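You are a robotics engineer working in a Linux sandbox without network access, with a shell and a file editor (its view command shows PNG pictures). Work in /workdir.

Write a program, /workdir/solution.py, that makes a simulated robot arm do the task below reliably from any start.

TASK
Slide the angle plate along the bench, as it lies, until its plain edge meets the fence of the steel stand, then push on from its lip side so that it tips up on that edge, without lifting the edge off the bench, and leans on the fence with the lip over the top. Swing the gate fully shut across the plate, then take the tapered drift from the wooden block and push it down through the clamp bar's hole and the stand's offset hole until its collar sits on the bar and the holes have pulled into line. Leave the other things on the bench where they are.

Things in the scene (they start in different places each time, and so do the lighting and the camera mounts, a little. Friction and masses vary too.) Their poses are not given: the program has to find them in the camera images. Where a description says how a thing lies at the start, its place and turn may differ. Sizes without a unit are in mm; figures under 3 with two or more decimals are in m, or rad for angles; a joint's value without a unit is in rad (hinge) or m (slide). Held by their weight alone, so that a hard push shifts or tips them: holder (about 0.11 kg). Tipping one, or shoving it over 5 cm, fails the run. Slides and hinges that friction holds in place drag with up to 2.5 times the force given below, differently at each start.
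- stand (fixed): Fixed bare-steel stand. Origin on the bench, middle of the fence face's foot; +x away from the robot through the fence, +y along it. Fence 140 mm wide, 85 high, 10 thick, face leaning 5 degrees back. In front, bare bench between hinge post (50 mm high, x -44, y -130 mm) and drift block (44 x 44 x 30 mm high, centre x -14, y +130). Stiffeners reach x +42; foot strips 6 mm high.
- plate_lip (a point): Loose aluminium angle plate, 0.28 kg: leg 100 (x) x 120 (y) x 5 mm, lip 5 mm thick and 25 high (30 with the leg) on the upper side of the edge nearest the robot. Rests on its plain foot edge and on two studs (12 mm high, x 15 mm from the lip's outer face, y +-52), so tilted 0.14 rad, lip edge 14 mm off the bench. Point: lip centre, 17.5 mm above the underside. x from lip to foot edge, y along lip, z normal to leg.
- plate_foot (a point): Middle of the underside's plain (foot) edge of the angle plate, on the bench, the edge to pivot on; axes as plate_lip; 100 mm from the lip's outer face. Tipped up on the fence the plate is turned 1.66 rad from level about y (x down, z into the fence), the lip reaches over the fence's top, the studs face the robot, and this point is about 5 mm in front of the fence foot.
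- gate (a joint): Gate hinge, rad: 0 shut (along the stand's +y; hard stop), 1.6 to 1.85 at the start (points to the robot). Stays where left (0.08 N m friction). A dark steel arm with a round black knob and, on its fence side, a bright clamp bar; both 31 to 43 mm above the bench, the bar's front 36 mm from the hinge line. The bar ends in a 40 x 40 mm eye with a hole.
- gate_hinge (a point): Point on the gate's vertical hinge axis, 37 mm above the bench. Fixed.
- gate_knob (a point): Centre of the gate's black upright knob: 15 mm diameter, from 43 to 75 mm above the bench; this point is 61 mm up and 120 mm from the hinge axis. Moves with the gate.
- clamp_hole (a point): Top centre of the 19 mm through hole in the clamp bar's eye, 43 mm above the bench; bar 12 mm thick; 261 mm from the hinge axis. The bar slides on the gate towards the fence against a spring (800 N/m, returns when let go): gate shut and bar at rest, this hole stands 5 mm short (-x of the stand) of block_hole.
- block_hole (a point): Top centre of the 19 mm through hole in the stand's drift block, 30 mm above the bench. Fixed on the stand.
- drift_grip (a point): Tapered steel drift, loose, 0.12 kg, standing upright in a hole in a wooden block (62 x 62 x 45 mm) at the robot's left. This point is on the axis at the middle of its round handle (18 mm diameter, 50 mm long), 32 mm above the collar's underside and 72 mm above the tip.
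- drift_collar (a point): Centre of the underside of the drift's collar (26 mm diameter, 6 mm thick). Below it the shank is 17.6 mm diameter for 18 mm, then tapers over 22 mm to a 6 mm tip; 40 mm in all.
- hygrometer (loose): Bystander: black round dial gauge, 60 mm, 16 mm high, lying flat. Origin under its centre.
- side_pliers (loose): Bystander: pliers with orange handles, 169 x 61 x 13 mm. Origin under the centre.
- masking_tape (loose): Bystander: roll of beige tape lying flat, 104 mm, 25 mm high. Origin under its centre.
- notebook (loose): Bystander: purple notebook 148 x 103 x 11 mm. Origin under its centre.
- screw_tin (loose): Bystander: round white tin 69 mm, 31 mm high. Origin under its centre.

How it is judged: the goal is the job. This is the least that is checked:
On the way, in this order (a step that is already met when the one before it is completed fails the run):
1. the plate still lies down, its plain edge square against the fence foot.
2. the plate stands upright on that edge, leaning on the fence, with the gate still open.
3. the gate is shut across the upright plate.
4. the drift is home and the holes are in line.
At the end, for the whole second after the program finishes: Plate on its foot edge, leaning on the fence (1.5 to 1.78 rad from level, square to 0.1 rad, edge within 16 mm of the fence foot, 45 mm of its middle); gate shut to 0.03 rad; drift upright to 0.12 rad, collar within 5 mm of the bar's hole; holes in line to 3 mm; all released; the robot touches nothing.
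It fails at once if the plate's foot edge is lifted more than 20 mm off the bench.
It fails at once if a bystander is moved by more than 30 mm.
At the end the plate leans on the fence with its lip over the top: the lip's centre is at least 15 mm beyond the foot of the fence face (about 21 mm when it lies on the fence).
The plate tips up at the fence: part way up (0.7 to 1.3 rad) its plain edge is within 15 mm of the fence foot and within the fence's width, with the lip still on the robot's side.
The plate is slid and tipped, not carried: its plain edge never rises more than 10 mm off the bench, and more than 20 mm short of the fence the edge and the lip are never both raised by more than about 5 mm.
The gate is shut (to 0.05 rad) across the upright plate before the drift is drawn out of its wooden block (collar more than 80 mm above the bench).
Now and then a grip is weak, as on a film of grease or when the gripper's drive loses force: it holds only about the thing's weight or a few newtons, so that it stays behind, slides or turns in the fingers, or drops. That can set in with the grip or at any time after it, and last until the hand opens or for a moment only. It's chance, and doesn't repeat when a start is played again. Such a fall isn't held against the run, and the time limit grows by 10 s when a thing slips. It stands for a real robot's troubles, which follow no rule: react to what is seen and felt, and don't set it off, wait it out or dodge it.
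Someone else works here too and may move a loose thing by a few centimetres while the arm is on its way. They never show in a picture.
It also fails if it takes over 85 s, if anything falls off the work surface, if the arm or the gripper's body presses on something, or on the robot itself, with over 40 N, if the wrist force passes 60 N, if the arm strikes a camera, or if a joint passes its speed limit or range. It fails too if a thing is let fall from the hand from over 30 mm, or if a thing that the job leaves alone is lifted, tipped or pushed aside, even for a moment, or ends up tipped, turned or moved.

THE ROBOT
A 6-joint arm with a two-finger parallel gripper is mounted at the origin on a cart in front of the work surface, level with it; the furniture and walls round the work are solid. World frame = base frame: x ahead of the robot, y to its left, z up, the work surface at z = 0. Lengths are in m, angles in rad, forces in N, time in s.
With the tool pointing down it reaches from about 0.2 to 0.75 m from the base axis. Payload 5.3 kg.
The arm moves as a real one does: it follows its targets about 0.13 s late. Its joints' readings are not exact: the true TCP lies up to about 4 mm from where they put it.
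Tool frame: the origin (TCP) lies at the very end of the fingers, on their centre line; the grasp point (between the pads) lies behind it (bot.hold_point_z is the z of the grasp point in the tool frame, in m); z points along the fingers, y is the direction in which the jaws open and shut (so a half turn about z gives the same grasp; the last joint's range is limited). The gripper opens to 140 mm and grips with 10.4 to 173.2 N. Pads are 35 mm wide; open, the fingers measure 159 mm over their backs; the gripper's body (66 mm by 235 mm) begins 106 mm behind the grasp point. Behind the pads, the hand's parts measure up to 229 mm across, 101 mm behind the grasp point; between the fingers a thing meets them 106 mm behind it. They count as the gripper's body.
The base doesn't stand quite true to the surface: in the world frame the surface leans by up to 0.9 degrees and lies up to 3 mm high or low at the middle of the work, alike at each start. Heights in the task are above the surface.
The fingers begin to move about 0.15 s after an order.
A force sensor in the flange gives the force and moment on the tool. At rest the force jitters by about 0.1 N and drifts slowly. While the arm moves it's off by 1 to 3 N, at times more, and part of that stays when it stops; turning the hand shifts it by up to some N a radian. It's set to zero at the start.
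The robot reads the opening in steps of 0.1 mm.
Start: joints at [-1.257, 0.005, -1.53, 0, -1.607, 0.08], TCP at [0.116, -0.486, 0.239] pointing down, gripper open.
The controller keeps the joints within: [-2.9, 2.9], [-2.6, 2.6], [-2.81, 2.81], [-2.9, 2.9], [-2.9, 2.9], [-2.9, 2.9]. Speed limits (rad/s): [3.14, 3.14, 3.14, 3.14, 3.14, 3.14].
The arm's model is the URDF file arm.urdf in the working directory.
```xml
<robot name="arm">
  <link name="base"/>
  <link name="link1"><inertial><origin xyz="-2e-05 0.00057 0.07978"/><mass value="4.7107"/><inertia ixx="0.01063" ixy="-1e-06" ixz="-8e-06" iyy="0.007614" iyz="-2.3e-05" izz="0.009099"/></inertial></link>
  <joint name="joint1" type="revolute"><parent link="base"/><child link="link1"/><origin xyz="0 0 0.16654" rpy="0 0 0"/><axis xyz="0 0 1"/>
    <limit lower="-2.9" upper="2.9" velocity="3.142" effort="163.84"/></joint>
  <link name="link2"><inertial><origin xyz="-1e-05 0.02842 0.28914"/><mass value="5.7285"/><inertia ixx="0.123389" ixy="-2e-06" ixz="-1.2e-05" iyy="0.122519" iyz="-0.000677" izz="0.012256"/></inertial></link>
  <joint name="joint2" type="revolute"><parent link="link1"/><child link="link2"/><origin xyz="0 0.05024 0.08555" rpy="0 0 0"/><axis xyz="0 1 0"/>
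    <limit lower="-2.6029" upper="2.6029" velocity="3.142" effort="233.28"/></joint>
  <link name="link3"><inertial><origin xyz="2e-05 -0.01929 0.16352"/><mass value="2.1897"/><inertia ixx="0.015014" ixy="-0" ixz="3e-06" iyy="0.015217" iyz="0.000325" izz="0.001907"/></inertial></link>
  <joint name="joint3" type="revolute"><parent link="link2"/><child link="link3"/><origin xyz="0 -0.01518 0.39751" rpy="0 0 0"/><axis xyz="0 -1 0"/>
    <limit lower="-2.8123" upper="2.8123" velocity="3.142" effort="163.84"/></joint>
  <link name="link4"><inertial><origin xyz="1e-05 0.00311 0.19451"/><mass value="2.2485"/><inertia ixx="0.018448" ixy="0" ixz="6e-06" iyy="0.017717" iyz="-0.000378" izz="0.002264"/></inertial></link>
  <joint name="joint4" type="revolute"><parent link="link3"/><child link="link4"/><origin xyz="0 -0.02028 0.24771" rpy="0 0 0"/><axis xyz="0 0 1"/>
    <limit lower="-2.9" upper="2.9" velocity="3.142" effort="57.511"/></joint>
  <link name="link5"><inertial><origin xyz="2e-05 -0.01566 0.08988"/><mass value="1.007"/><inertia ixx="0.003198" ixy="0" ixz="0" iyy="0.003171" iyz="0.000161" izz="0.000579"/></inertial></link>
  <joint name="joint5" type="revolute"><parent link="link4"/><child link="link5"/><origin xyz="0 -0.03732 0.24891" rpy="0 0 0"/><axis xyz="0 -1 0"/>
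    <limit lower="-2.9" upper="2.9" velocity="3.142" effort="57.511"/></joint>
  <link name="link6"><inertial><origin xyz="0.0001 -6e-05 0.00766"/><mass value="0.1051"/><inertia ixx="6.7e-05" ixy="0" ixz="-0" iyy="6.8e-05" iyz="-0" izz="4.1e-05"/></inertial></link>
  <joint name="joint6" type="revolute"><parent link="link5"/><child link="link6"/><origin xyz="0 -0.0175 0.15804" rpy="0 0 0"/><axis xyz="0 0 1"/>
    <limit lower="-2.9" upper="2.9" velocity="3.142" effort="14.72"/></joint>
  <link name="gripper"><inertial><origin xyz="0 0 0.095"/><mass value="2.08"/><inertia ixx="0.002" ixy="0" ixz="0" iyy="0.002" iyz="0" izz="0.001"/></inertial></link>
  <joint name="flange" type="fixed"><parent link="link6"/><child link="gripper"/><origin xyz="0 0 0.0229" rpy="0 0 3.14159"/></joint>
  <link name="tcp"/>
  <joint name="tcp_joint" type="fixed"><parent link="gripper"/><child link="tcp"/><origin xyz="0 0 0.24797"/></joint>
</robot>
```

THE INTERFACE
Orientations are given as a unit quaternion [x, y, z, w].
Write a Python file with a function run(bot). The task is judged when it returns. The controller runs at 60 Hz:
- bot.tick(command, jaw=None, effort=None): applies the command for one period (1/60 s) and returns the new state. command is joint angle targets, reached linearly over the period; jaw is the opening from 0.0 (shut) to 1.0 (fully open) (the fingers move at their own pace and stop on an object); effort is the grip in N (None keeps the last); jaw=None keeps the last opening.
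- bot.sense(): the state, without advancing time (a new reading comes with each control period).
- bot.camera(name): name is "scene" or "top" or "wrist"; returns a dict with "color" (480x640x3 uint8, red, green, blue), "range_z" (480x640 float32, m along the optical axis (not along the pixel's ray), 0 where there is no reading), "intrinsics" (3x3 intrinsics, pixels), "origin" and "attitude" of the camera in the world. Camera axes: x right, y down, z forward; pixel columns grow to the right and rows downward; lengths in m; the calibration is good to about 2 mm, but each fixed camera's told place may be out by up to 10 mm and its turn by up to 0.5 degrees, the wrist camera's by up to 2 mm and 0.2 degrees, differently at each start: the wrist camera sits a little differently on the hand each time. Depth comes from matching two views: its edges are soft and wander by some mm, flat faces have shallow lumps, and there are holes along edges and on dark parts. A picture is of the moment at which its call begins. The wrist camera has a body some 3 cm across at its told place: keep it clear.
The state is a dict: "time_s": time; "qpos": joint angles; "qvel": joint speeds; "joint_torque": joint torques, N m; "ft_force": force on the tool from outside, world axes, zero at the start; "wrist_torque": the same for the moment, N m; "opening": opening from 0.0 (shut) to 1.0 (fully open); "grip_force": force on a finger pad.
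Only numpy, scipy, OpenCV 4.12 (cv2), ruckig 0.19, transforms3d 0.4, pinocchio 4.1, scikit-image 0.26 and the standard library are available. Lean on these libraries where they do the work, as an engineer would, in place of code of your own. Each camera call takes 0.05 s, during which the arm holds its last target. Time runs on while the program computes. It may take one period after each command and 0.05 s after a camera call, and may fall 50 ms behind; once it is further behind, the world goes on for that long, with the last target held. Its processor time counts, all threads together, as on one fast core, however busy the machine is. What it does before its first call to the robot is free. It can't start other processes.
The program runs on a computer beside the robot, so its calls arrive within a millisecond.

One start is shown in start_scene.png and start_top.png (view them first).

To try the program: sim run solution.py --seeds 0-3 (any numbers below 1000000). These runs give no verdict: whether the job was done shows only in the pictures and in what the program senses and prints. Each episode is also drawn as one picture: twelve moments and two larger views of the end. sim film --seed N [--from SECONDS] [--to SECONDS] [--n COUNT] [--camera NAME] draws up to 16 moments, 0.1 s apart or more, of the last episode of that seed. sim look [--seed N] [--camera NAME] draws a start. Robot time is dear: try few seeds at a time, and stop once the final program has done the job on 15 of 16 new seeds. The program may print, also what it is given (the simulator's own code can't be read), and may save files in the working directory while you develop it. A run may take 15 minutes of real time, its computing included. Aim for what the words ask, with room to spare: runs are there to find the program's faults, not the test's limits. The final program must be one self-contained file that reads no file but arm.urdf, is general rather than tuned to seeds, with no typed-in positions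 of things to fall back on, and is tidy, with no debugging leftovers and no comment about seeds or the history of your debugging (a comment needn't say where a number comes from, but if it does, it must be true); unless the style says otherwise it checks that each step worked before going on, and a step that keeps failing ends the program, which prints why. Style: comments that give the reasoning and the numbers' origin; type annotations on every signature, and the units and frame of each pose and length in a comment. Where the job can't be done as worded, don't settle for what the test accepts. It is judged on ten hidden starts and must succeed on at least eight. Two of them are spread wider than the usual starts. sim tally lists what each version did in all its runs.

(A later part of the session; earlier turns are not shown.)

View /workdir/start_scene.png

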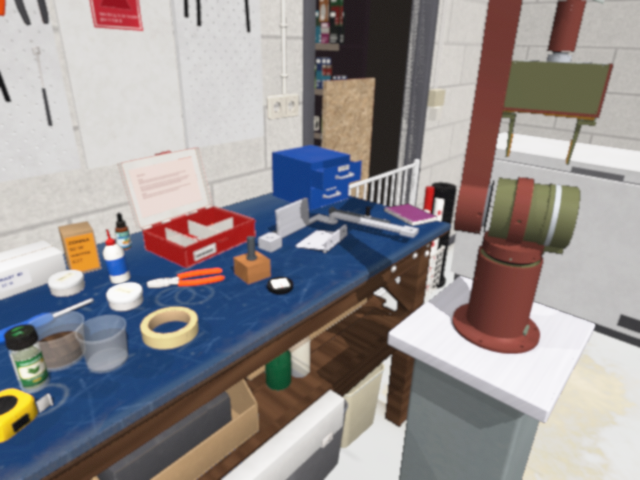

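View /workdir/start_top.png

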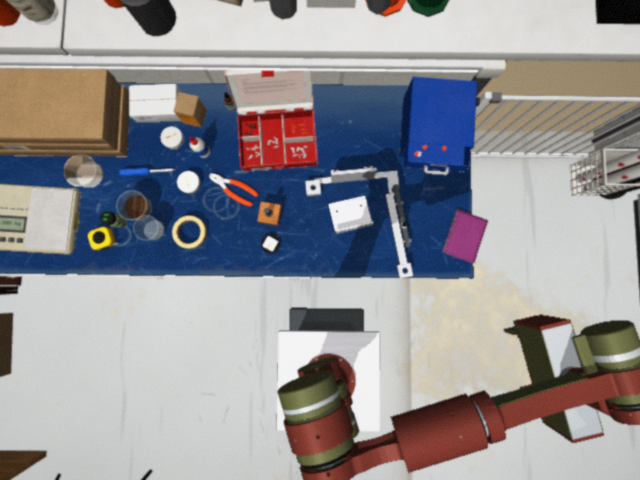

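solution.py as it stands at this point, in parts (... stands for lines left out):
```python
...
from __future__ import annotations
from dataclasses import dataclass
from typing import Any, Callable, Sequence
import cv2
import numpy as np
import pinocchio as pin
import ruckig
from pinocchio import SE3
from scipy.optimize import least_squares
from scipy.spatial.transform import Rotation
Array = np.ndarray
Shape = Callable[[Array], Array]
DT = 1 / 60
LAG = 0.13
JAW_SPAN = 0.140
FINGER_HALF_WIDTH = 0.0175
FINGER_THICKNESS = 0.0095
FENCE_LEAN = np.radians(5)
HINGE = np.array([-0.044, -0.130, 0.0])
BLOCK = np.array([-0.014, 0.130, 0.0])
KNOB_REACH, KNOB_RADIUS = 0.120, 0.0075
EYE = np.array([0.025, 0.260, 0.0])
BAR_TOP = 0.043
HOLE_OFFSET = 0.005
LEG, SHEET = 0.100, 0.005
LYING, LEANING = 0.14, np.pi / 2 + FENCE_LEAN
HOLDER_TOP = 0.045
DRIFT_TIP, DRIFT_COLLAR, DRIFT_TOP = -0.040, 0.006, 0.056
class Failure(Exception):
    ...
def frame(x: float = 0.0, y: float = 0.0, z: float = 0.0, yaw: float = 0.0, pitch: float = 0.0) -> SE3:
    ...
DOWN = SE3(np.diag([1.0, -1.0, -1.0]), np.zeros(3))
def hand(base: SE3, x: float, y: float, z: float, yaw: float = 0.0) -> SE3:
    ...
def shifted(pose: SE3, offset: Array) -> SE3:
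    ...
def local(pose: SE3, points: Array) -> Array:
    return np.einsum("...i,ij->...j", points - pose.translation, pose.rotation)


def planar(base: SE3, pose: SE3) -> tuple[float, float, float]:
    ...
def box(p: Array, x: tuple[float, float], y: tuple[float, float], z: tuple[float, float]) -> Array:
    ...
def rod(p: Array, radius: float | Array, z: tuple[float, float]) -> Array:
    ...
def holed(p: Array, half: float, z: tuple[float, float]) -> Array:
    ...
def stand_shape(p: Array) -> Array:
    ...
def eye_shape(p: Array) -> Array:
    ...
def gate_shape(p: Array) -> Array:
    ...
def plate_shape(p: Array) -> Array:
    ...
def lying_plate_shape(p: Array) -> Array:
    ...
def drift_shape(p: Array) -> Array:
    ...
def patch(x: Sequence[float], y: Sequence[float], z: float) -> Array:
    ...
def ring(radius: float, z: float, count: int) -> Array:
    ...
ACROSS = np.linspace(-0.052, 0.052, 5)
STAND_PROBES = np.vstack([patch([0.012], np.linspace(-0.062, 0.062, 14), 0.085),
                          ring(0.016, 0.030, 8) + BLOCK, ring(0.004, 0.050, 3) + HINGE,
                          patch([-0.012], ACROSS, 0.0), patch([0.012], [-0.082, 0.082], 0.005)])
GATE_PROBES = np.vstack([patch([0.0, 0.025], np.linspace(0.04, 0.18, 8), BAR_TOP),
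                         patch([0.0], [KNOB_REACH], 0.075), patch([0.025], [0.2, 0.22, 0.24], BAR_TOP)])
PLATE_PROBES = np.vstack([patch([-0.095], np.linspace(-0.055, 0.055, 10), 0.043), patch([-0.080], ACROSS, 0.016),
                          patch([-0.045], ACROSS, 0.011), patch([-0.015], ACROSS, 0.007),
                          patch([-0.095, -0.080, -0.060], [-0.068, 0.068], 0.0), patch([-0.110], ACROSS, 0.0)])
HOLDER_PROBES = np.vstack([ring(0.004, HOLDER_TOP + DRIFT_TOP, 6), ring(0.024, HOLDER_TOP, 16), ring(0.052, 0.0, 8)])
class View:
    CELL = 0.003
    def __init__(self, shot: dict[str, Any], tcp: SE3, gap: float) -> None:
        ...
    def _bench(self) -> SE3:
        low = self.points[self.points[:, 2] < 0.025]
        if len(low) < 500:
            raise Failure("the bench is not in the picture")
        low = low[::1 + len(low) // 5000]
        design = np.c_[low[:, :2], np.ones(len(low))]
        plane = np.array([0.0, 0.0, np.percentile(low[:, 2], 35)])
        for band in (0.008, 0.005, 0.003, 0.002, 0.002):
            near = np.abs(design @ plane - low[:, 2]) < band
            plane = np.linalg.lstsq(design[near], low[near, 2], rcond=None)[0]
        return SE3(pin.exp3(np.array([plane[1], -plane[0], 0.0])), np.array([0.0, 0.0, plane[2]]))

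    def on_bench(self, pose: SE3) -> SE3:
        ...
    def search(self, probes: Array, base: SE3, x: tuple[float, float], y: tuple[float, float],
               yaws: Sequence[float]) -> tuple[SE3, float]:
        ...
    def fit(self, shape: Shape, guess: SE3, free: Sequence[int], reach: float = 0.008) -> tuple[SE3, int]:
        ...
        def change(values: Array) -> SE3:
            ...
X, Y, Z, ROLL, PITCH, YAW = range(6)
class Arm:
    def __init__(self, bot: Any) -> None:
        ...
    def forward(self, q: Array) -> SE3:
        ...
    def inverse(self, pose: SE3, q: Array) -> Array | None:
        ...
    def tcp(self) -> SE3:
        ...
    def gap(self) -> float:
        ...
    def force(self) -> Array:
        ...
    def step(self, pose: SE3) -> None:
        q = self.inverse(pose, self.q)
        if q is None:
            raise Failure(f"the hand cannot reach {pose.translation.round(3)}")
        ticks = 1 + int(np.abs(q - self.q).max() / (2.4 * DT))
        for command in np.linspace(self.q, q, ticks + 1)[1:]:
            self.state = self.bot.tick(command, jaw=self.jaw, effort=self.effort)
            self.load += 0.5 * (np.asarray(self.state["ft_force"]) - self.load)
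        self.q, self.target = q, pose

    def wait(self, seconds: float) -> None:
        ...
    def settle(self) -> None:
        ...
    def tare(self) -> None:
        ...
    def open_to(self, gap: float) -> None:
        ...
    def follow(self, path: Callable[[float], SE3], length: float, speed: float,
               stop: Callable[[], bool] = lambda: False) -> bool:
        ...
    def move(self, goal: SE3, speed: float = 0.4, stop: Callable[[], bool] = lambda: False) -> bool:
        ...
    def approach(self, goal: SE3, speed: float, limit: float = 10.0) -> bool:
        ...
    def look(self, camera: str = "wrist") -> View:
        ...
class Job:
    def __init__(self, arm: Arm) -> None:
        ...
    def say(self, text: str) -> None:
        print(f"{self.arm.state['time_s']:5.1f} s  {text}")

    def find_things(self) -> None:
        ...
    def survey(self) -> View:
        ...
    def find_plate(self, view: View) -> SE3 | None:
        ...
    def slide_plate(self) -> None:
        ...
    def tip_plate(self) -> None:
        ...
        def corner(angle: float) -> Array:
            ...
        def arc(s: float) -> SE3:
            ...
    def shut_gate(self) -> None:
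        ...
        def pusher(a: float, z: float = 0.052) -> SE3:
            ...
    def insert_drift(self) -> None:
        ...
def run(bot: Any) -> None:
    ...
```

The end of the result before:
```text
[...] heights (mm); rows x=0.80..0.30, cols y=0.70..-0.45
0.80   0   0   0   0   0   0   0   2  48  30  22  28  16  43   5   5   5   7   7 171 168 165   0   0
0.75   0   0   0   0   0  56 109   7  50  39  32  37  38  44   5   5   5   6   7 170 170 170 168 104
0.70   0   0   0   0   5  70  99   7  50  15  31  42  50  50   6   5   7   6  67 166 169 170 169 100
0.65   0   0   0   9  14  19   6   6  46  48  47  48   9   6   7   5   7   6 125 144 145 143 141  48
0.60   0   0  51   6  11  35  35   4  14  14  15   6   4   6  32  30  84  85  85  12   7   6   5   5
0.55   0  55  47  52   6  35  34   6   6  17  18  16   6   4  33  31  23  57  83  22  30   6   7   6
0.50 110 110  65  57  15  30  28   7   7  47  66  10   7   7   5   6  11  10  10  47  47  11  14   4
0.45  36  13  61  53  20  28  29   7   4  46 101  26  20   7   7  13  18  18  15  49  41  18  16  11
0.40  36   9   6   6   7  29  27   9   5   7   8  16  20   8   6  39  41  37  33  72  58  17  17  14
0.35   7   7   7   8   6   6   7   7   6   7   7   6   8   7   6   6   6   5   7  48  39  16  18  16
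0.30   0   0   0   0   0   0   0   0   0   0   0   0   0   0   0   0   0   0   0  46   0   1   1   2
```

```bash
cd /workdir; cat > solution.py <<'EOF'
"""Tip an angle plate up against a fence, shut the gate across it and pin the gate with a drift.

The top camera tells roughly where things are; the wrist camera then places each one just before it
is touched, by fitting its known shape to the depth points. The plate and the gate are only pushed,
and every push ends on force. Each step is checked with the camera and repeated if it did not work.

Lengths are in m, angles in rad, forces in N, times in s. A pose (SE3) is in the world frame unless
its comment says otherwise. The frames of the things:
  stand   on the bench at the middle of the fence foot; x through the fence, y along it, z up
  gate    on the bench under the hinge; y along the gate; parallel to the stand's frame when shut
  eye     on the bench under the clamp bar's hole; axes as the gate
  plate   at the middle of the plain edge; x from the lip to that edge. The frame of the lying plate
          is kept level, and its tilt is part of its shape
  drift   at the centre of the collar's underside; z along the axis towards the handle
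  socket  at the top centre of a hole that the drift can stand in; z up
Sizes of things come from the task's description unless a comment says otherwise.
"""
from __future__ import annotations

from functools import partial
from itertools import product
from typing import Any, Callable, Sequence

import cv2
import numpy as np
import pinocchio as pin
import ruckig
from pinocchio import SE3
from scipy.optimize import least_squares
from scipy.spatial.transform import Rotation

Array = np.ndarray
Span = tuple[float, float]  # lower and upper limit, m
Shape = Callable[[Array], Array]  # points in a thing's frame -> signed distance from its surface, m
X, Y, Z, ROLL, PITCH, YAW = range(6)  # the freedoms of a fit, along and about the thing's own axes

# The robot.
DT = 1 / 60  # s, control period
LAG = 0.13  # s, by which the arm follows its targets
JAW_SPAN = 0.140  # m, full opening
FINGER_HALF_WIDTH = 0.0175  # m, tool x: from the TCP to the flat side of a finger, which does the pushing
FINGER_THICKNESS = 0.0095  # m, tool y, near the tip: (159 - 140) / 2 mm
# m/s per N. Pressing on the bench the arm measured about 15 N/mm; with its lag that makes a loop
# gain of 1, safely below the pi/2 at which a delayed integrator starts to swing.
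YIELD = 0.0005

# The stand and the gate.
FENCE_LEAN = np.radians(5)
HINGE = np.array([-0.044, -0.130, 0.0])  # m, stand frame
BLOCK = np.array([-0.014, 0.130, 0.0])  # m, stand frame
EYE = np.array([0.025, 0.260, 0.0])  # m, gate frame: 5 mm short of BLOCK when shut
KNOB_REACH, KNOB_RADIUS = 0.120, 0.0075  # m, from the hinge axis and from the knob's own axis
BAR_TOP = 0.043  # m above the bench
HOLE_OFFSET = 0.005  # m, eye frame x: from the bar's hole at rest to the block's hole
GATE_SHUT = 0.015  # rad: half of what the task allows

# The plate.
LEG, SHEET, PLATE_HALF_WIDTH = 0.100, 0.005, 0.060  # m, plate x, z and y
PLATE_CENTRE = -0.060  # m, plate x: centre of mass of leg and lip
LYING, LEANING = 0.14, np.pi / 2 + FENCE_LEAN  # rad from level

# The drift.
HOLDER_TOP = 0.045  # m above the bench
DRIFT_TIP, DRIFT_COLLAR, DRIFT_TOP = -0.040, 0.006, 0.056  # m, drift z; DRIFT_COLLAR is the collar's top
DRIFT_GRIP = 0.032  # m, drift z: middle of the handle
EMPTY_GAP = 0.010  # m: jaws closer than this have lost the 18 mm handle

ABOVE_ALL = 0.135  # m above the bench: fingertips here clear the upright plate and drift (both about 0.1)


class Setback(Exception):
    """An attempt at a step did not work; another may."""


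class Failure(Exception):
    """The job cannot be finished."""


# ---------------------------------------------------------------------------------------- poses

def frame(x: float = 0.0, y: float = 0.0, z: float = 0.0, yaw: float = 0.0, pitch: float = 0.0) -> SE3:
    """A relative pose: shift (m), then turn about z, then about the new y (rad)."""
    return SE3(pin.rpy.rpyToMatrix(0.0, float(pitch), float(yaw)), np.array([x, y, z], float))


WORLD = SE3.Identity()
DOWN = SE3(np.diag([1.0, -1.0, -1.0]), np.zeros(3))  # the tool pointing down a frame's z, camera on its +x side


def hand(base: SE3, x: float, y: float, z: float, yaw: float = 0.0) -> SE3:
    """The tool pointing down with its TCP at (x, y, z), m in the frame base."""
    return base * frame(x, y, z, yaw) * DOWN


def shifted(pose: SE3, offset: Array) -> SE3:
    """The pose moved by offset (m, world axes)."""
    return SE3(pose.rotation, pose.translation + offset)


def local(pose: SE3, points: Array) -> Array:
    """Points (m) expressed in the frame pose. einsum spares the processor time of a threaded product."""
    return np.einsum("...i,ij->...j", points - pose.translation, pose.rotation)


def planar(base: SE3, pose: SE3) -> tuple[float, float, float]:
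    """x, y (m) and yaw (rad) of pose in the frame base; yaw is read off the y axis, so pitch does not matter."""
    rel = base.actInv(pose)
    return rel.translation[0], rel.translation[1], np.arctan2(-rel.rotation[0, 1], rel.rotation[1, 1])


def tilt(base: SE3, pose: SE3) -> float:
    """The angle (rad) between the z axes of two poses."""
    return float(np.arccos(np.clip(base.rotation[:, 2] @ pose.rotation[:, 2], -1, 1)))


# --------------------------------------------------------------------------------------- shapes
# Each takes points (m) in the thing's own frame. Things that stand on the bench are continued
# below it, so that they have no underside for points to be drawn to.

def box(p: Array, x: Span, y: Span, z: Span) -> Array:
    limits = np.array([x, y, z])
    d = np.abs(p - limits.mean(1)) - np.ptp(limits, axis=1) / 2
    return np.linalg.norm(np.maximum(d, 0), axis=1) + np.minimum(d.max(1), 0)


def rod(p: Array, radius: float | Array, z: Span) -> Array:
    side = np.hypot(p[:, 0], p[:, 1]) - radius
    end = np.maximum(z[0] - p[:, 2], p[:, 2] - z[1])
    return np.hypot(np.maximum(side, 0), np.maximum(end, 0)) + np.minimum(np.maximum(side, end), 0)


def holed(p: Array, half: float, z: Span) -> Array:
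    """A square block with the 19 mm hole through it."""
    return np.maximum(box(p, (-half, half), (-half, half), z), 0.0095 - np.hypot(p[:, 0], p[:, 1]))


def stand_shape(p: Array) -> Array:
    fence = box(local(frame(pitch=FENCE_LEAN), p), (0, 0.010), (-0.070, 0.070), (-0.05, 0.085))
    post = rod(p - HINGE, 0.011, (-0.05, 0.050))  # radius estimated from wrist pictures
    return np.minimum.reduce([fence, post, holed(p - BLOCK, 0.022, (-0.05, 0.030))])


def eye_shape(p: Array) -> Array:
    bar = box(p, (-0.011, 0.011), (-0.240, -0.015), (0.031, BAR_TOP))  # outline estimated from wrist pictures
    return np.minimum(holed(p, 0.020, (0.031, BAR_TOP)), bar)


def gate_shape(p: Array) -> Array:
    arm = box(p, (-0.008, 0.008), (0, 0.190), (0.031, BAR_TOP))  # outline estimated from wrist pictures
    knob = rod(p - [0, KNOB_REACH, 0], KNOB_RADIUS, (0.035, 0.075))
    return np.minimum.reduce([arm, knob, eye_shape(p - EYE)])


def plate_shape(p: Array) -> Array:
    width = (-PLATE_HALF_WIDTH, PLATE_HALF_WIDTH)
    return np.minimum(box(p, (-LEG, 0), width, (0, SHEET)), box(p, (-LEG, SHEET - LEG), width, (0, 0.030)))


def lying_plate_shape(p: Array) -> Array:
    return plate_shape(local(frame(pitch=LYING), p))


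def drift_shape(p: Array) -> Array:
    radius = np.interp(p[:, 2], [DRIFT_TIP, -0.018, 0.0, DRIFT_COLLAR], [0.003, 0.0088, 0.0088, 0.009])
    return np.minimum(rod(p, radius, (DRIFT_TIP, DRIFT_TOP)), rod(p, 0.013, (0, DRIFT_COLLAR)))


# Probes are rows (x, y, height above the bench), m, in a thing's frame: spots on its top, and spots of
# bare bench beside it. They find a thing in a height map closely enough to start the fit of its shape.

def patch(x: Sequence[float], y: Sequence[float], z: float) -> Array:
    return np.array([(a, b, z) for a in x for b in y])


def ring(radius: float, z: float, count: int) -> Array:
    angle = np.linspace(0, 2 * np.pi, count, endpoint=False)
    return np.c_[radius * np.cos(angle), radius * np.sin(angle), np.full(count, z)]


ACROSS = np.linspace(-0.052, 0.052, 5)
STAND_PROBES = np.vstack([patch([0.012], np.linspace(-0.062, 0.062, 14), 0.085),
                          ring(0.016, 0.030, 8) + BLOCK, ring(0.004, 0.050, 3) + HINGE,
                          patch([-0.012], ACROSS, 0.0), patch([0.012], [-0.082, 0.082], 0.005)])
GATE_PROBES = np.vstack([patch([0.0, 0.025], np.linspace(0.04, 0.18, 8), BAR_TOP),
                         patch([0.0], [KNOB_REACH], 0.075), patch([0.025], [0.20, 0.22, 0.24], BAR_TOP)])
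LYING_PROBES = np.vstack([patch([-0.095], np.linspace(-0.055, 0.055, 10), 0.043), patch([-0.080], ACROSS, 0.016),
                          patch([-0.045], ACROSS, 0.011), patch([-0.015], ACROSS, 0.007),
                          patch([-0.095, -0.080, -0.060], [-0.068, 0.068], 0.0), patch([-0.110], ACROSS, 0.0)])
LEANING_PROBES = patch([0.010, 0.028], np.linspace(-0.057, 0.057, 9), 0.099)  # the lip, over the fence
HOLDER_PROBES = np.vstack([ring(0.004, HOLDER_TOP + DRIFT_TOP, 6), ring(0.024, HOLDER_TOP, 16), ring(0.052, 0.0, 8)])
OUTLINE = 0.02  # m: the height given to all points where only a thing's outline is searched for
FALLEN_PROBES = np.vstack([patch(np.linspace(-0.050, 0.016, 8), [-0.004, 0.004], OUTLINE),  # x towards the tip
                           patch(np.linspace(-0.050, 0.030, 5), [-0.019, 0.019], 0.0),
                           patch([-0.066, 0.050], [0.0], 0.0)])


# --------------------------------------------------------------------------------------- vision

class View:
    """One depth picture as world points (m), without the gripper, and the bench plane found in it."""

    CELL = 0.003  # m, height map: one top-camera pixel on the bench

    def __init__(self, shot: dict[str, Any], tcp: SE3, gap: float) -> None:
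        depth, k = shot["range_z"], shot["intrinsics"]
        row, col = np.nonzero(depth > 0)
        z = depth[row, col]
        camera = SE3(Rotation.from_quat(shot["attitude"]).as_matrix(), np.array(shot["origin"], float))
        points = local(camera.inverse(), np.c_[(col - k[0, 2]) / k[0, 0] * z, (row - k[1, 2]) / k[1, 1] * z, z])
        # Keep what is on the bench and in reach: not the floor, the cart or the arm.
        keep = (np.abs(points[:, 2] - 0.13) < 0.16) & (points[:, 0] > 0.15) & (np.hypot(*points[:, :2].T) < 0.85)
        tool = local(tcp, points)
        side = np.abs(tool[:, 1]) - gap / 2
        keep &= ~((np.abs(tool[:, 0]) < 0.021) & (side > -0.002) & (side < 0.018) & (tool[:, 2] < 0.002))  # fingers
        keep &= ~((np.abs(tool[:, 0]) < 0.05) & (np.abs(tool[:, 1]) < 0.13) & (tool[:, 2] < -0.095))  # body
        self.tcp = tcp
        self.points = points[keep]
        self.colours = cv2.blur(shot["color"], (3, 3))[row[keep], col[keep]]
        self.bench = self.fit_bench()
        self.heights = local(self.bench, self.points)[:, 2]

    def fit_bench(self) -> SE3:
        """The world frame laid onto the bench, by a plane fit that drops ever more of the low clutter."""
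        low = self.points[self.points[:, 2] < 0.025]
        if len(low) < 500:
            raise Setback("the bench is not in the picture")
        low = low[::1 + len(low) // 5000]
        design = np.c_[low[:, :2], np.ones(len(low))]
        plane = np.array([0.0, 0.0, np.percentile(low[:, 2], 35)])
        for band in (0.008, 0.005, 0.003, 0.002, 0.002):  # m
            near = np.abs(design @ plane - low[:, 2]) < band
            plane = np.linalg.lstsq(design[near], low[near, 2], rcond=None)[0]
        return SE3(pin.exp3(np.array([plane[1], -plane[0], 0.0])), np.array([0.0, 0.0, plane[2]]))

    def on_bench(self, pose: SE3) -> SE3:
        """The pose set level on the bench as this picture shows it."""
        x, y, yaw = planar(self.bench, pose)
        return self.bench * frame(x, y, 0.0, yaw)

    def search(self, probes: Array, base: SE3, x: Span, y: Span, yaws: Sequence[float],
               heights: Array | None = None) -> tuple[SE3, float]:
        """The pose on the bench, within x, y and yaws of base, at which the probes best match the
        height map, and that match from 0 to 1. heights (m) may stand in for the points' own."""
        base = self.on_bench(base)
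        heights = self.heights if heights is None else heights
        pad = int(np.hypot(probes[:, 0], probes[:, 1]).max() / self.CELL) + 2
        count = np.round(np.array([x[1] - x[0], y[1] - y[0]]) / self.CELL).astype(int) + 1
        cell = np.round((local(base, self.points)[:, :2] - [x[0], y[0]]) / self.CELL).astype(int) + pad
        inside = ((cell >= 0) & (cell < count + 2 * pad)).all(1)
        grid = np.full(count + 2 * pad, -1.0, np.float32)
        np.maximum.at(grid, tuple(cell[inside].T), heights[inside].astype(np.float32))
        grid = np.where(grid < -0.5, cv2.dilate(grid, np.ones((3, 3), np.uint8)), grid)  # fill small holes
        # A probe counts for nothing once it is 12 mm out, so clutter cannot outweigh the rest.
        match = {z: np.maximum(1 - np.abs(grid - np.float32(z)) / 0.012, 0) for z in set(probes[:, 2])}
        best, best_score = base, -1.0
        for yaw in yaws:
            offsets = np.round(local(frame(yaw=-yaw), probes)[:, :2] / self.CELL).astype(int) + pad
            score = sum(match[z][i:i + count[0], j:j + count[1]] for (i, j), z in zip(offsets, probes[:, 2]))
            i, j = np.unravel_index(score.argmax(), score.shape)
            if score[i, j] > best_score:
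                best, best_score = base * frame(x[0] + i * self.CELL, y[0] + j * self.CELL, 0.0, yaw), score[i, j]
        return best, float(best_score) / len(probes)

    def fit(self, shape: Shape, guess: SE3, free: Sequence[int], reach: float = 0.008) -> tuple[SE3, int]:
        """Fit a shape to the points within reach (m) of it; returns its pose and the number of points
        within 2 mm of it. The Cauchy loss ignores the stray points along soft depth edges."""
        points = local(guess, self.points[self.heights > 0.003])
        points = points[shape(points) < reach]
        if len(points) < 30:
            return guess, 0
        stride = 1 + len(points) // 2500

        def change(values: Array) -> SE3:
            step = np.zeros(6)
            step[list(free)] = values
            return SE3(pin.exp3(step[3:]), step[:3])

        def residuals(values: Array) -> Array:
            return shape(local(change(values), points[::stride]))

        result = least_squares(residuals, np.zeros(len(free)), loss="cauchy", f_scale=0.001, ftol=1e-4, max_nfev=25,
                               x_scale=np.array([0.002] * 3 + [0.02] * 3)[list(free)])
        return guess * change(result.x), stride * int((np.abs(result.fun) < 0.002).sum())

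    def lying_plate(self, stand: SE3) -> SE3:
        guess, score = self.search(LYING_PROBES, stand, (-0.18, 0.01), (-0.10, 0.10), np.arange(-0.7, 0.71, 0.05))
        if score < 0.6:  # a plate in full view scores 0.8 to 0.9
            raise Setback("the plate is not seen lying in front of the fence")
        return self.fit(lying_plate_shape, guess, (X, Y, YAW))[0]

    def leaning_plate(self, stand: SE3) -> SE3 | None:
        """The plate, if its lip is seen over the top of the fence."""
        guess, score = self.search(LEANING_PROBES, stand, (-0.006, 0.006), (-0.06, 0.06), [0.0])
        if score < 0.5:
            return None
        return self.fit(plate_shape, guess * frame(-SHEET, pitch=LEANING), (Y, Z, ROLL, PITCH))[0]

    def gate(self, stand: SE3) -> SE3:
        guess, score = self.search(GATE_PROBES, stand * frame(*HINGE), (0, 0), (0, 0), np.arange(-0.04, 2.2, 0.02))
        if score < 0.4:  # the open gate, with its far end out of the picture, scores 0.6 to 0.8
            raise Setback("the gate is not seen")
        return self.fit(gate_shape, guess, (YAW,))[0]

    def standing_drift(self, socket: SE3) -> SE3 | None:
        """The drift, if it stands in the socket, however deep and however askew."""
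        points = local(socket, self.points)
        points = points[(np.hypot(points[:, 0], points[:, 1]) < 0.035) & (np.abs(points[:, 2] - 0.07) < 0.03)]
        if len(points) < 40:
            return None
        top = points[points[:, 2] > np.percentile(points[:, 2], 90) - 0.004].mean(0)
        axis = top / np.linalg.norm(top)
        turn = pin.Quaternion.FromTwoVectors(np.array([0.0, 0.0, 1.0]), axis).matrix()
        drift, support = self.fit(drift_shape, socket * SE3(turn, top - DRIFT_TOP * axis), (X, Y, Z, ROLL, PITCH), 0.005)
        return drift if support > 100 else None

    def fallen_drift(self, candidates: Array) -> SE3 | None:
        """The drift lying somewhere among the candidate points (a mask), with its frame's x upwards.
        It may rest on something, so its outline is searched for and its height is fitted afterwards."""
        spread = np.ptp(self.colours, axis=1)
        steel = candidates & (spread < 4 + 0.25 * self.colours.max(1)) & (self.heights > 0.014)  # above the pliers
        guess, score = self.search(FALLEN_PROBES, WORLD, (0.2, 0.75), (-0.5, 0.7), np.arange(-np.pi, np.pi, 0.1),
                                   np.where(steel, OUTLINE, 0.0))
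        ridge = local(guess, self.points[steel])
        ridge = ridge[(np.abs(ridge[:, 0] + 0.017) < 0.036) & (np.abs(ridge[:, 1]) < 0.004)]
        if score < 0.7 or len(ridge) < 30:
            return None
        slope, top = np.polyfit(ridge[:, 0], ridge[:, 2], 1)
        guess = guess * frame(z=top - 0.009, pitch=-np.pi / 2 - np.arctan(slope))
        # The outline alone does not tell the handle from the tip for sure, so try both ways round.
        starts = [guess * frame(z=z) * SE3(pin.exp3(np.array([turn, 0.0, 0.0])), np.zeros(3))
                  for z, turn in ((0.0, 0.0), (0.010, 0.0), (0.016, np.pi), (0.030, np.pi))]
        fits = [self.fit(drift_shape, start, (X, Y, Z, ROLL, PITCH)) for start in starts]
        drift, support = fits[int(np.argmax([support for _, support in fits]))]
        return drift if support > len(ridge) else None

    def held_drift(self, expected: SE3) -> SE3:
        """The drift's pose in the tool frame, given the expected one. Between flat pads it can only
        slide, and turn about the jaws' axis (its own y), so those moves are tried before the fit."""
        guess = self.tcp * expected
        points = local(guess, self.points[self.heights > HOLDER_TOP + 0.004])
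        points = points[(np.abs(points[:, 1]) < 0.008) & (np.abs(points) < 0.1).all(1)]
        points = points[::1 + len(points) // 200]
        moves = [frame(x, 0.0, DRIFT_GRIP, pitch=turn) * frame(z=-DRIFT_GRIP - slide) for x, turn, slide in
                 product(np.linspace(-0.008, 0.008, 5), np.linspace(-0.8, 0.8, 17), np.arange(-0.004, 0.045, 0.004))]
        distances = drift_shape(np.vstack([local(move, points) for move in moves])).reshape(len(moves), len(points))
        best = moves[int(np.minimum(np.abs(distances), 0.004).sum(1).argmin())]
        drift, support = self.fit(drift_shape, guess * best, (X, Y, Z, PITCH), 0.005)
        return self.tcp.actInv(drift) if support > 100 else expected


# --------------------------------------------------------------------------------------- motion

class Arm:
    """Moves of the TCP (world frame) and what the hand feels."""

    def __init__(self, bot: Any) -> None:
        self.model = pin.buildModelFromUrdf("arm.urdf")
        self.data = self.model.createData()
        self.tcp_id = self.model.getFrameId("tcp")
        self.bot = bot
        self.state = bot.sense()
        self.q = np.array(self.state["qpos"], float)  # rad, last command
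        self.target = self.forward(self.q)  # last commanded TCP pose
        self.jaw, self.effort = 1.0, 60.0  # share of the full opening; N
        self.load, self.zero = np.zeros(3), np.zeros(3)  # N, world axes: smoothed reading, and that at the last tare

    def forward(self, q: Array) -> SE3:
        pin.framesForwardKinematics(self.model, self.data, np.asarray(q, float))
        return self.data.oMf[self.tcp_id].copy()

    def inverse(self, pose: SE3) -> Array:
        """Joint angles for a TCP pose, by damped Newton steps from the last command."""
        q = self.q
        for _ in range(40):
            now = self.forward(q)
            error = np.r_[pose.translation - now.translation, pin.log3(pose.rotation @ now.rotation.T)]
            if np.abs(error).max() < 1e-6 and (np.abs(q) < self.model.upperPositionLimit - 0.04).all():
                return q
            jac = pin.computeFrameJacobian(self.model, self.data, q, self.tcp_id, pin.LOCAL_WORLD_ALIGNED)
            q = q + np.linalg.solve(jac.T @ jac + 1e-5 * np.eye(6), jac.T @ error)
        raise Failure(f"the hand cannot reach {pose.translation.round(3)}")

    @property
    def tcp(self) -> SE3:
        return self.forward(self.state["qpos"])

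    @property
    def gap(self) -> float:
        """The jaws' opening, m."""
        return self.state["opening"] * JAW_SPAN

    @property
    def force(self) -> Array:
        """The force on the hand since the last tare, N, world axes."""
        return self.load - self.zero

    def feels(self, limit: float, direction: Array | None = None) -> bool:
        """Whether more than limit (N) acts on the hand: against a direction (world axes), or at all."""
        return bool((np.linalg.norm(self.force) if direction is None else -self.force @ direction) > limit)

    def is_empty(self) -> bool:
        return self.gap < EMPTY_GAP

    def step(self, pose: SE3) -> None:
        """Command a pose, over several periods if a joint would pass 2.4 of its 3.14 rad/s."""
        q = self.inverse(pose)
        periods = 1 + int(np.abs(q - self.q).max() / (2.4 * DT))
        for command in np.linspace(self.q, q, periods + 1)[1:]:
            self.state = self.bot.tick(command, jaw=self.jaw, effort=self.effort)
            self.load += 0.5 * (np.asarray(self.state["ft_force"]) - self.load)
        self.q, self.target = q, pose

    def wait(self, seconds: float) -> None:
        for _ in range(round(seconds / DT)):
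            self.step(self.target)

    def settle(self) -> None:
        self.wait(1.5 * LAG)
        for _ in range(30):
            if np.abs(self.state["qvel"]).max() < 0.01:
                break
            self.step(self.target)

    def tare(self) -> None:
        """Zero the force at rest: the sensor's offset changes with every move and turn of the hand."""
        self.settle()
        self.zero = self.load.copy()

    def open_to(self, gap: float) -> None:
        """Order an opening (m) without waiting for it."""
        self.jaw = gap / JAW_SPAN

    def grip(self, effort: float) -> None:
        self.effort = effort
        self.open_to(0.0)
        self.wait(0.6)

    def release(self, gap: float) -> None:
        """Stop pressing, then open to gap (m)."""
        self.step(self.tcp)
        self.open_to(gap)
        self.wait(0.5)

    def follow(self, path: Callable[[float], SE3], length: float, speed: float,
               stop: Callable[[], bool] | None = None) -> bool:
        """Run along path(0..1), length m long, at speed (m/s); False if stop ended it early."""
        if length < 1e-5:
            return True
        request, trajectory = ruckig.InputParameter(1), ruckig.Trajectory(1)
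        request.current_position, request.target_position = [0.0], [length]
        # 1 m/s^2 is a tenth of gravity: gentle on what is held and on the force reading.
        request.max_velocity, request.max_acceleration, request.max_jerk = [speed], [1.0], [6.0]
        ruckig.Ruckig(1).calculate(request, trajectory)
        for t in np.arange(DT, trajectory.duration + DT, DT):
            self.step(path(trajectory.at_time(min(t, trajectory.duration))[0][0] / length))
            if stop is not None and stop():
                return False
        return True

    def move(self, goal: SE3, speed: float = 0.4, stop: Callable[[], bool] | None = None) -> bool:
        """A straight move; for its timing a radian of turn counts as 0.22 m."""
        start = self.target
        offset, turn = goal.translation - start.translation, pin.log3(goal.rotation @ start.rotation.T)

        def line(s: float) -> SE3:
            return SE3(pin.exp3(s * turn) @ start.rotation, start.translation + s * offset)

        return self.follow(line, max(np.linalg.norm(offset), 0.22 * np.linalg.norm(turn)), speed, stop)

    def rise(self, z: float) -> None:
        """Go straight up to z (m, world) unless the TCP is about that high already."""
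        climb = z - self.target.translation[2]
        if climb > 0.015:
            self.move(shifted(self.target, np.array([0.0, 0.0, climb])))

    def approach(self, goal: SE3, speed: float) -> None:
        """A move that should meet nothing: it backs out if it does. 8 N is well over the sensor's error."""
        self.tare()
        start = self.target
        if not self.move(goal, speed, partial(self.feels, 8.0)):
            self.step(self.tcp)
            self.move(start, 0.1)
            raise Setback("the fingers met something on their way")

    def press(self, direction: Array, distance: float, limit: float, speed: float = 0.007) -> bool:
        """Creep along direction (world axes) until limit (N) resists; False if nothing does within
        distance (m). The lag carries the target on by about 1 mm at this speed, which adds some 10 N."""
        return not self.move(shifted(self.target, distance * direction), speed, partial(self.feels, limit, direction))

    def look(self, camera: str = "wrist") -> View:
        self.settle()
        return View(self.bot.camera(camera), self.tcp, self.gap)


# ------------------------------------------------------------------------------------------ job

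class Job:
    """The steps of the job, and what has been learnt about where things are."""

    stand: SE3
    plate: SE3
    eye: SE3  # with the gate shut and the bar at rest
    holder: SE3  # on the bench under the wooden block's hole, turned like the stand
    overview: View  # from the top camera, before anything has been moved
    view: View  # the wrist picture that checked the plate's tipping

    def __init__(self, arm: Arm) -> None:
        self.arm = arm
        self.drift_in_holder = True

    def say(self, text: str) -> None:
        print(f"{self.arm.state['time_s']:5.1f} s  {text}")

    def persist(self, name: str, step: Callable[[], None], attempts: int) -> None:
        for _ in range(attempts):
            try:
                return step()
            except Setback as why:
                self.say(f"{name}: {why}")
        raise Failure(f"{name} did not work in {attempts} attempts")

    def survey(self) -> View:
        """Look from where the camera takes in the fence, the block, the gate and the plate at once."""
        self.arm.move(hand(self.stand, -0.125, 0.0, 0.19))
        return self.arm.look()

    def find_things(self) -> None:
        self.overview = view = self.arm.look("top")
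        # Searched: the arm's reach. The true stand and holder score over 0.7, other things under 0.5.
        self.stand, score = view.search(STAND_PROBES, WORLD, (0.3, 0.75), (-0.5, 0.5), np.arange(-0.7, 0.71, 0.05))
        if score < 0.55:
            raise Setback("the top camera does not show the stand")
        holder, _ = view.search(HOLDER_PROBES, WORLD, (0.2, 0.75), (-0.1, 0.7), [0.0])
        view = self.survey()
        # The top camera's 10 mm and 0.5 degrees put things out by up to about 25 mm.
        guess, score = view.search(STAND_PROBES, self.stand, (-0.036, 0.036), (-0.036, 0.036), np.arange(-0.09, 0.1, 0.03))
        if score < 0.6:
            raise Setback("the wrist camera does not show the stand")
        self.stand = view.fit(stand_shape, guess, (X, Y, YAW))[0]
        self.holder = holder * frame(yaw=planar(holder, self.stand)[2])
        self.plate = view.lying_plate(self.stand)
        self.say(f"stand at {np.round(planar(WORLD, self.stand), 3)}, "
                 f"plate at {np.round(planar(self.stand, self.plate), 3)} from it (x, y, yaw)")

    # The plate.

    def confirm_plate(self) -> None:
        """Look at the plate again; somebody may have moved it."""
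        before, self.plate = self.plate, self.arm.look().lying_plate(self.stand)
        x, y, yaw = planar(before, self.plate)
        if np.hypot(x, y) > 0.005 or abs(yaw) > 0.05:
            raise Setback("the plate is not where it was")

    def centre_plate(self, side: float) -> None:
        """Push the plate sideways, from its left (side 1) or right (-1), with the back of a finger."""
        arm = self.arm
        beside = side * (PLATE_HALF_WIDTH + FINGER_THICKNESS)  # m, plate y of the TCP on contact
        offset = planar(self.stand, self.plate * frame(PLATE_CENTRE))[1]
        arm.open_to(0.0)
        arm.move(hand(self.plate, PLATE_CENTRE, beside + side * 0.008, 0.065))
        self.confirm_plate()
        arm.approach(hand(self.plate, PLATE_CENTRE, beside + side * 0.008, 0.004), 0.05)
        arm.move(hand(self.plate, PLATE_CENTRE, beside - offset, 0.004), 0.04, partial(arm.feels, 8.0))
        arm.move(shifted(arm.target, side * 0.005 * self.plate.rotation[:, 1]))
        arm.rise(0.065)
        self.plate = self.survey().lying_plate(self.stand)

    def slide_plate(self) -> None:
        """Push the lip with the sides of both fingers. Set wide apart they make the plate follow the
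        hand, so it can be turned square and brought to the middle of the fence on the way."""
        arm = self.arm
        height = 0.022  # m, fingertips: on the lip's face (14 to 44 mm), above the low bystanders
        behind = -0.098 - FINGER_HALF_WIDTH  # m, plate x of the TCP on contact at that height
        slant = 0.4  # sideways per forward travel that the fingers' friction is trusted with
        arm.rise(0.065)
        x0, y0, _ = planar(self.stand, self.plate * frame(PLATE_CENTRE))
        if abs(y0) - slant * (PLATE_CENTRE - x0) > 0.020:
            self.centre_plate(np.sign(y0))
        arm.open_to(0.085)
        arm.move(hand(self.plate, behind - 0.012, 0.0, 0.065))
        self.confirm_plate()
        arm.approach(hand(self.plate, behind - 0.008, 0.0, height), 0.06)
        self.confirm_plate()
        arm.move(hand(self.plate, behind, 0.0, height), 0.04)

        x0, y0, yaw0 = planar(self.stand, self.plate * frame(PLATE_CENTRE))
        run_up = max(PLATE_CENTRE - 0.006 - x0, 0.0)  # m: the last 6 mm are felt for
        sideways = np.clip(-y0, run_up * (yaw0 / 2 - slant), run_up * (yaw0 / 2 + slant))

        def steer(s: float) -> SE3:
            centre = self.stand * frame(x0 + s * run_up, y0 + s * sideways, 0.0, (1 - s) * yaw0)
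            return hand(centre, behind - PLATE_CENTRE, 0.0, height)

        # Sliding takes 1 to 2 N, so 6 N means the fence.
        forward = self.stand.rotation[:, 0]
        if arm.follow(steer, run_up + PLATE_HALF_WIDTH * abs(yaw0), 0.05, partial(arm.feels, 8.0)):
            arm.press(forward, 0.02, 6.0)
        arm.move(shifted(arm.tcp, -0.008 * forward), 0.05)
        arm.open_to(0.05)  # for the tipping: well inside the studs, which are 104 mm apart
        self.plate = arm.look().lying_plate(self.stand)
        x, y, yaw = planar(self.stand, self.plate)
        if abs(x) > 0.004 or abs(y) > 0.030 or abs(yaw) > 0.04:
            raise Setback(f"the plate is not square against the fence: {np.round([x, y, yaw], 3)}")
        self.say(f"plate against the fence at {np.round([x, y, yaw], 3)}")

    def tip_plate(self) -> None:
        """Push on the lip's lower corner with the upright sides of the fingers, and go with it along
        its arc. A steady force towards the plain edge keeps that edge down in the fence's corner and
        gives the friction that starts the lip rising; once it is steep, pushing level is enough."""
        arm = self.arm
        base = self.plate * frame(yaw=-planar(self.stand, self.plate)[2])
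        forward = base.rotation[:, 0]
        steep = 1.1  # rad: from here the corner slides up the fingers, for friction up to tan(1.1) = 2
        thrust = 7.0  # N: lifting the lip takes about 1 N upwards, so friction of 0.2 will do

        def corner(angle: float) -> Array:
            """The lip's lower corner (m, frame base) while the top of the plain edge touches the fence."""
            edge = SHEET * (np.cos(angle) * np.tan(FENCE_LEAN) - np.sin(angle))
            return np.array([edge - LEG * np.cos(angle), 0.0, LEG * np.sin(angle)])

        # Fingertips 5 mm above the bench reach 9 mm below the corner.
        arm.approach(hand(base, corner(LYING)[0] - FINGER_HALF_WIDTH - 0.005, 0.0, 0.005), 0.03)
        arm.tare()
        if not arm.press(forward, 0.015, 4.5, 0.006):
            raise Setback("the fence is not felt behind the plate")
        start, correction = arm.target, np.zeros(3)

        def arc(s: float) -> SE3:
            # The plate falls onto the fence by itself, so the fingers stop just short of it.
            angle = LYING + s * (LEANING - 0.03 - LYING)
            outward = base.rotation @ [-np.cos(angle), 0.0, np.sin(angle)]
            excess = arm.force @ outward - thrust
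            if angle < steep or excess > 0:
                correction[:] += YIELD * excess * DT * outward
            offset = corner(angle)
            offset[2] = min(offset[2], corner(steep)[2])
            return shifted(start, base.rotation @ (offset - corner(LYING)) + correction)

        arm.follow(arc, LEG * (LEANING - LYING), 0.04, partial(arm.feels, 25.0))
        arm.wait(1.5 * LAG)
        arm.move(shifted(arm.target, -0.04 * forward), 0.15)

    def raise_plate(self) -> None:
        self.persist("sliding the plate", self.slide_plate, 5)
        self.tip_plate()
        self.arm.rise(0.065)
        self.view = self.survey()
        plate = self.view.leaning_plate(self.stand)
        if plate is None:
            self.plate = self.view.lying_plate(self.stand)
            raise Setback("the plate fell back")
        self.plate = plate
        angle = tilt(self.stand, plate)
        if abs(angle - LEANING) > 0.1:
            raise Failure(f"the plate stands at {angle:.2f} rad and does not lie on the fence")
        self.say(f"plate leans on the fence at {angle:.2f} rad, edge at {local(self.stand, plate.translation).round(3)}")

    # The gate.

    def shut_gate(self) -> None:
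        """Push the knob round with the sides of the nearly shut fingers until the hard stop is felt."""
        arm = self.arm
        hinge = self.stand * frame(*HINGE)
        forward = self.stand.rotation[:, 0]

        def pusher(angle: float, z: float) -> SE3:
            """The hand behind the knob at a gate angle. It turns with the gate, which keeps its long
            body in front of the stand, but by 1.3 rad at most, for the sake of the last joint's range."""
            knob = hinge * frame(yaw=angle) * frame(y=KNOB_REACH, yaw=min(angle, 1.3) - angle)
            return hand(knob, -KNOB_RADIUS - FINGER_HALF_WIDTH, 0.0, z)

        height = 0.054  # m, fingertips: 11 mm above the gate's arm, 21 mm below the knob's top
        first, last = planar(hinge, self.view.gate(self.stand))[2] + 0.09, 0.05  # rad: 11 mm behind, 6 mm short

        def swing(s: float) -> SE3:
            return pusher(first + s * (last - first), height)

        arm.open_to(0.003)
        arm.move(pusher(first, ABOVE_ALL))
        arm.approach(pusher(first, height), 0.1)
        # The hinge drags with under 2 N at the knob, but turning the hand shifts the reading by several.
        if arm.follow(swing, KNOB_REACH * (first - last), 0.1, partial(arm.feels, 18.0)):
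            arm.tare()
            arm.press(forward, 0.016, 5.0)
        arm.move(shifted(arm.tcp, -0.010 * arm.tcp.rotation[:, 0]), 0.1)
        arm.rise(ABOVE_ALL)
        arm.open_to(0.06)
        arm.move(hand(self.stand, BLOCK[0] - 0.04, BLOCK[1] - 0.03, ABOVE_ALL))
        view = arm.look()
        gate = view.gate(self.stand)
        angle = planar(hinge, gate)[2]
        if angle > GATE_SHUT:
            self.view = self.survey()
            raise Setback(f"the gate is still {angle:.3f} rad open")
        if view.leaning_plate(self.stand) is None:
            raise Failure("the plate no longer leans on the fence")
        self.eye = view.fit(eye_shape, gate * frame(*EYE), (X, Y))[0]
        self.say(f"gate shut to {angle:.3f} rad")

    # The drift.

    def find_standing_drift(self, in_holder: bool) -> SE3:
        """Hover over the holder or the eye and find the drift in it."""
        arm = self.arm
        arm.move(hand(self.holder if in_holder else self.eye, -0.02, 0.0, ABOVE_ALL + (0.0 if in_holder else 0.02)))
        view = arm.look()
        drift = view.standing_drift(self.holder_socket(view, 0.07) if in_holder else self.eye * frame(z=BAR_TOP))
        if drift is None:
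            raise Setback("the drift is not standing where it was")
        return drift

    def holder_socket(self, view: View, leeway: float) -> SE3:
        """The holder's hole, searched for within leeway (m) of where it was last seen."""
        holder, score = view.search(HOLDER_PROBES, self.holder, (-leeway, leeway), (-leeway, leeway), [0.0])
        if score > 0.45:  # the block scores over this even without the drift
            self.holder = holder
        return self.holder * frame(z=HOLDER_TOP)

    def draw_drift(self, in_holder: bool) -> SE3:
        """Take the standing drift by its handle and draw it out; returns its pose in the tool frame.
        The fingertips stay 4 mm above the collar, so if the grip is weak they can still push on that."""
        arm = self.arm
        drift = self.find_standing_drift(in_holder)
        if tilt(self.stand, drift) < 0.08:  # within the fit's error of upright
            drift = SE3(self.stand.rotation, (drift * frame(z=DRIFT_GRIP)).translation) * frame(z=-DRIFT_GRIP)
        arm.move(hand(drift, 0.0, 0.0, DRIFT_TOP + 0.02))
        arm.approach(hand(drift, 0.0, 0.0, DRIFT_COLLAR + 0.004), 0.08)
        seen, support = arm.look().fit(drift_shape, drift, (X, Y, Z), 0.005)
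        if support < 1000 or np.linalg.norm(seen.translation - drift.translation) > 0.005:  # 3000 in full view
            raise Setback("the drift has been moved")
        grasp = hand(seen, 0.0, 0.0, DRIFT_COLLAR + 0.004)
        arm.move(grasp, 0.05)
        arm.grip(60.0)
        if arm.is_empty():
            raise Setback("the fingers closed on nothing")

        # See that it comes along while its tip is still in the hole, where it can simply be put back.
        expected, axis = arm.tcp.actInv(seen), seen.rotation[:, 2]
        arm.move(shifted(grasp, 0.028 * axis), 0.1)
        held = arm.look().held_drift(expected)
        slip = np.linalg.norm(held.translation - expected.translation)
        if slip > 0.004 or arm.is_empty() or arm.state["grip_force"] < arm.effort / 3:
            arm.tare()
            arm.press(-axis, 0.028, 5.0, 0.025)
            raise Setback(f"weak grip ({slip * 1000:.0f} mm of slip, {arm.state['grip_force']:.0f} N); gripping again")
        arm.move(shifted(grasp, 0.065 * axis), 0.15)
        return held

    def lying_drift(self, view: View) -> SE3 | None:
        """The drift lying anywhere in a picture; the stand, the gate and the plate are grey too."""
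        points = local(self.stand, view.points)
        candidates = view.heights > 0.01
        near = points[candidates]
        rear = box(near, (0.0, 0.045), (-0.075, 0.075), (0.0, 0.11))  # stiffeners, and the lip over them
        candidates[candidates] = np.minimum.reduce([rear, stand_shape(near), gate_shape(near - HINGE),
                                                    plate_shape(local(self.stand.actInv(self.plate), near))]) > 0.005
        return view.fallen_drift(candidates)

    def resting_drift(self, drift: SE3) -> SE3:
        """Follow the fallen drift from close above until two pictures in a row agree: it may roll."""
        for _ in range(8):
            middle = self.arm.look().on_bench(SE3(self.stand.rotation, drift.translation)) if False else \
                SE3(self.stand.rotation, drift.translation)
            self.arm.move(hand(middle, -0.05, 0.0, ABOVE_ALL))
            before, drift = drift, self.lying_drift(self.arm.look())
            if drift is None:
                raise Setback("the fallen drift is no longer seen")
            if np.linalg.norm(drift.translation - before.translation) < 0.004:
                return drift
        raise Setback("the fallen drift keeps rolling")
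EOF
```

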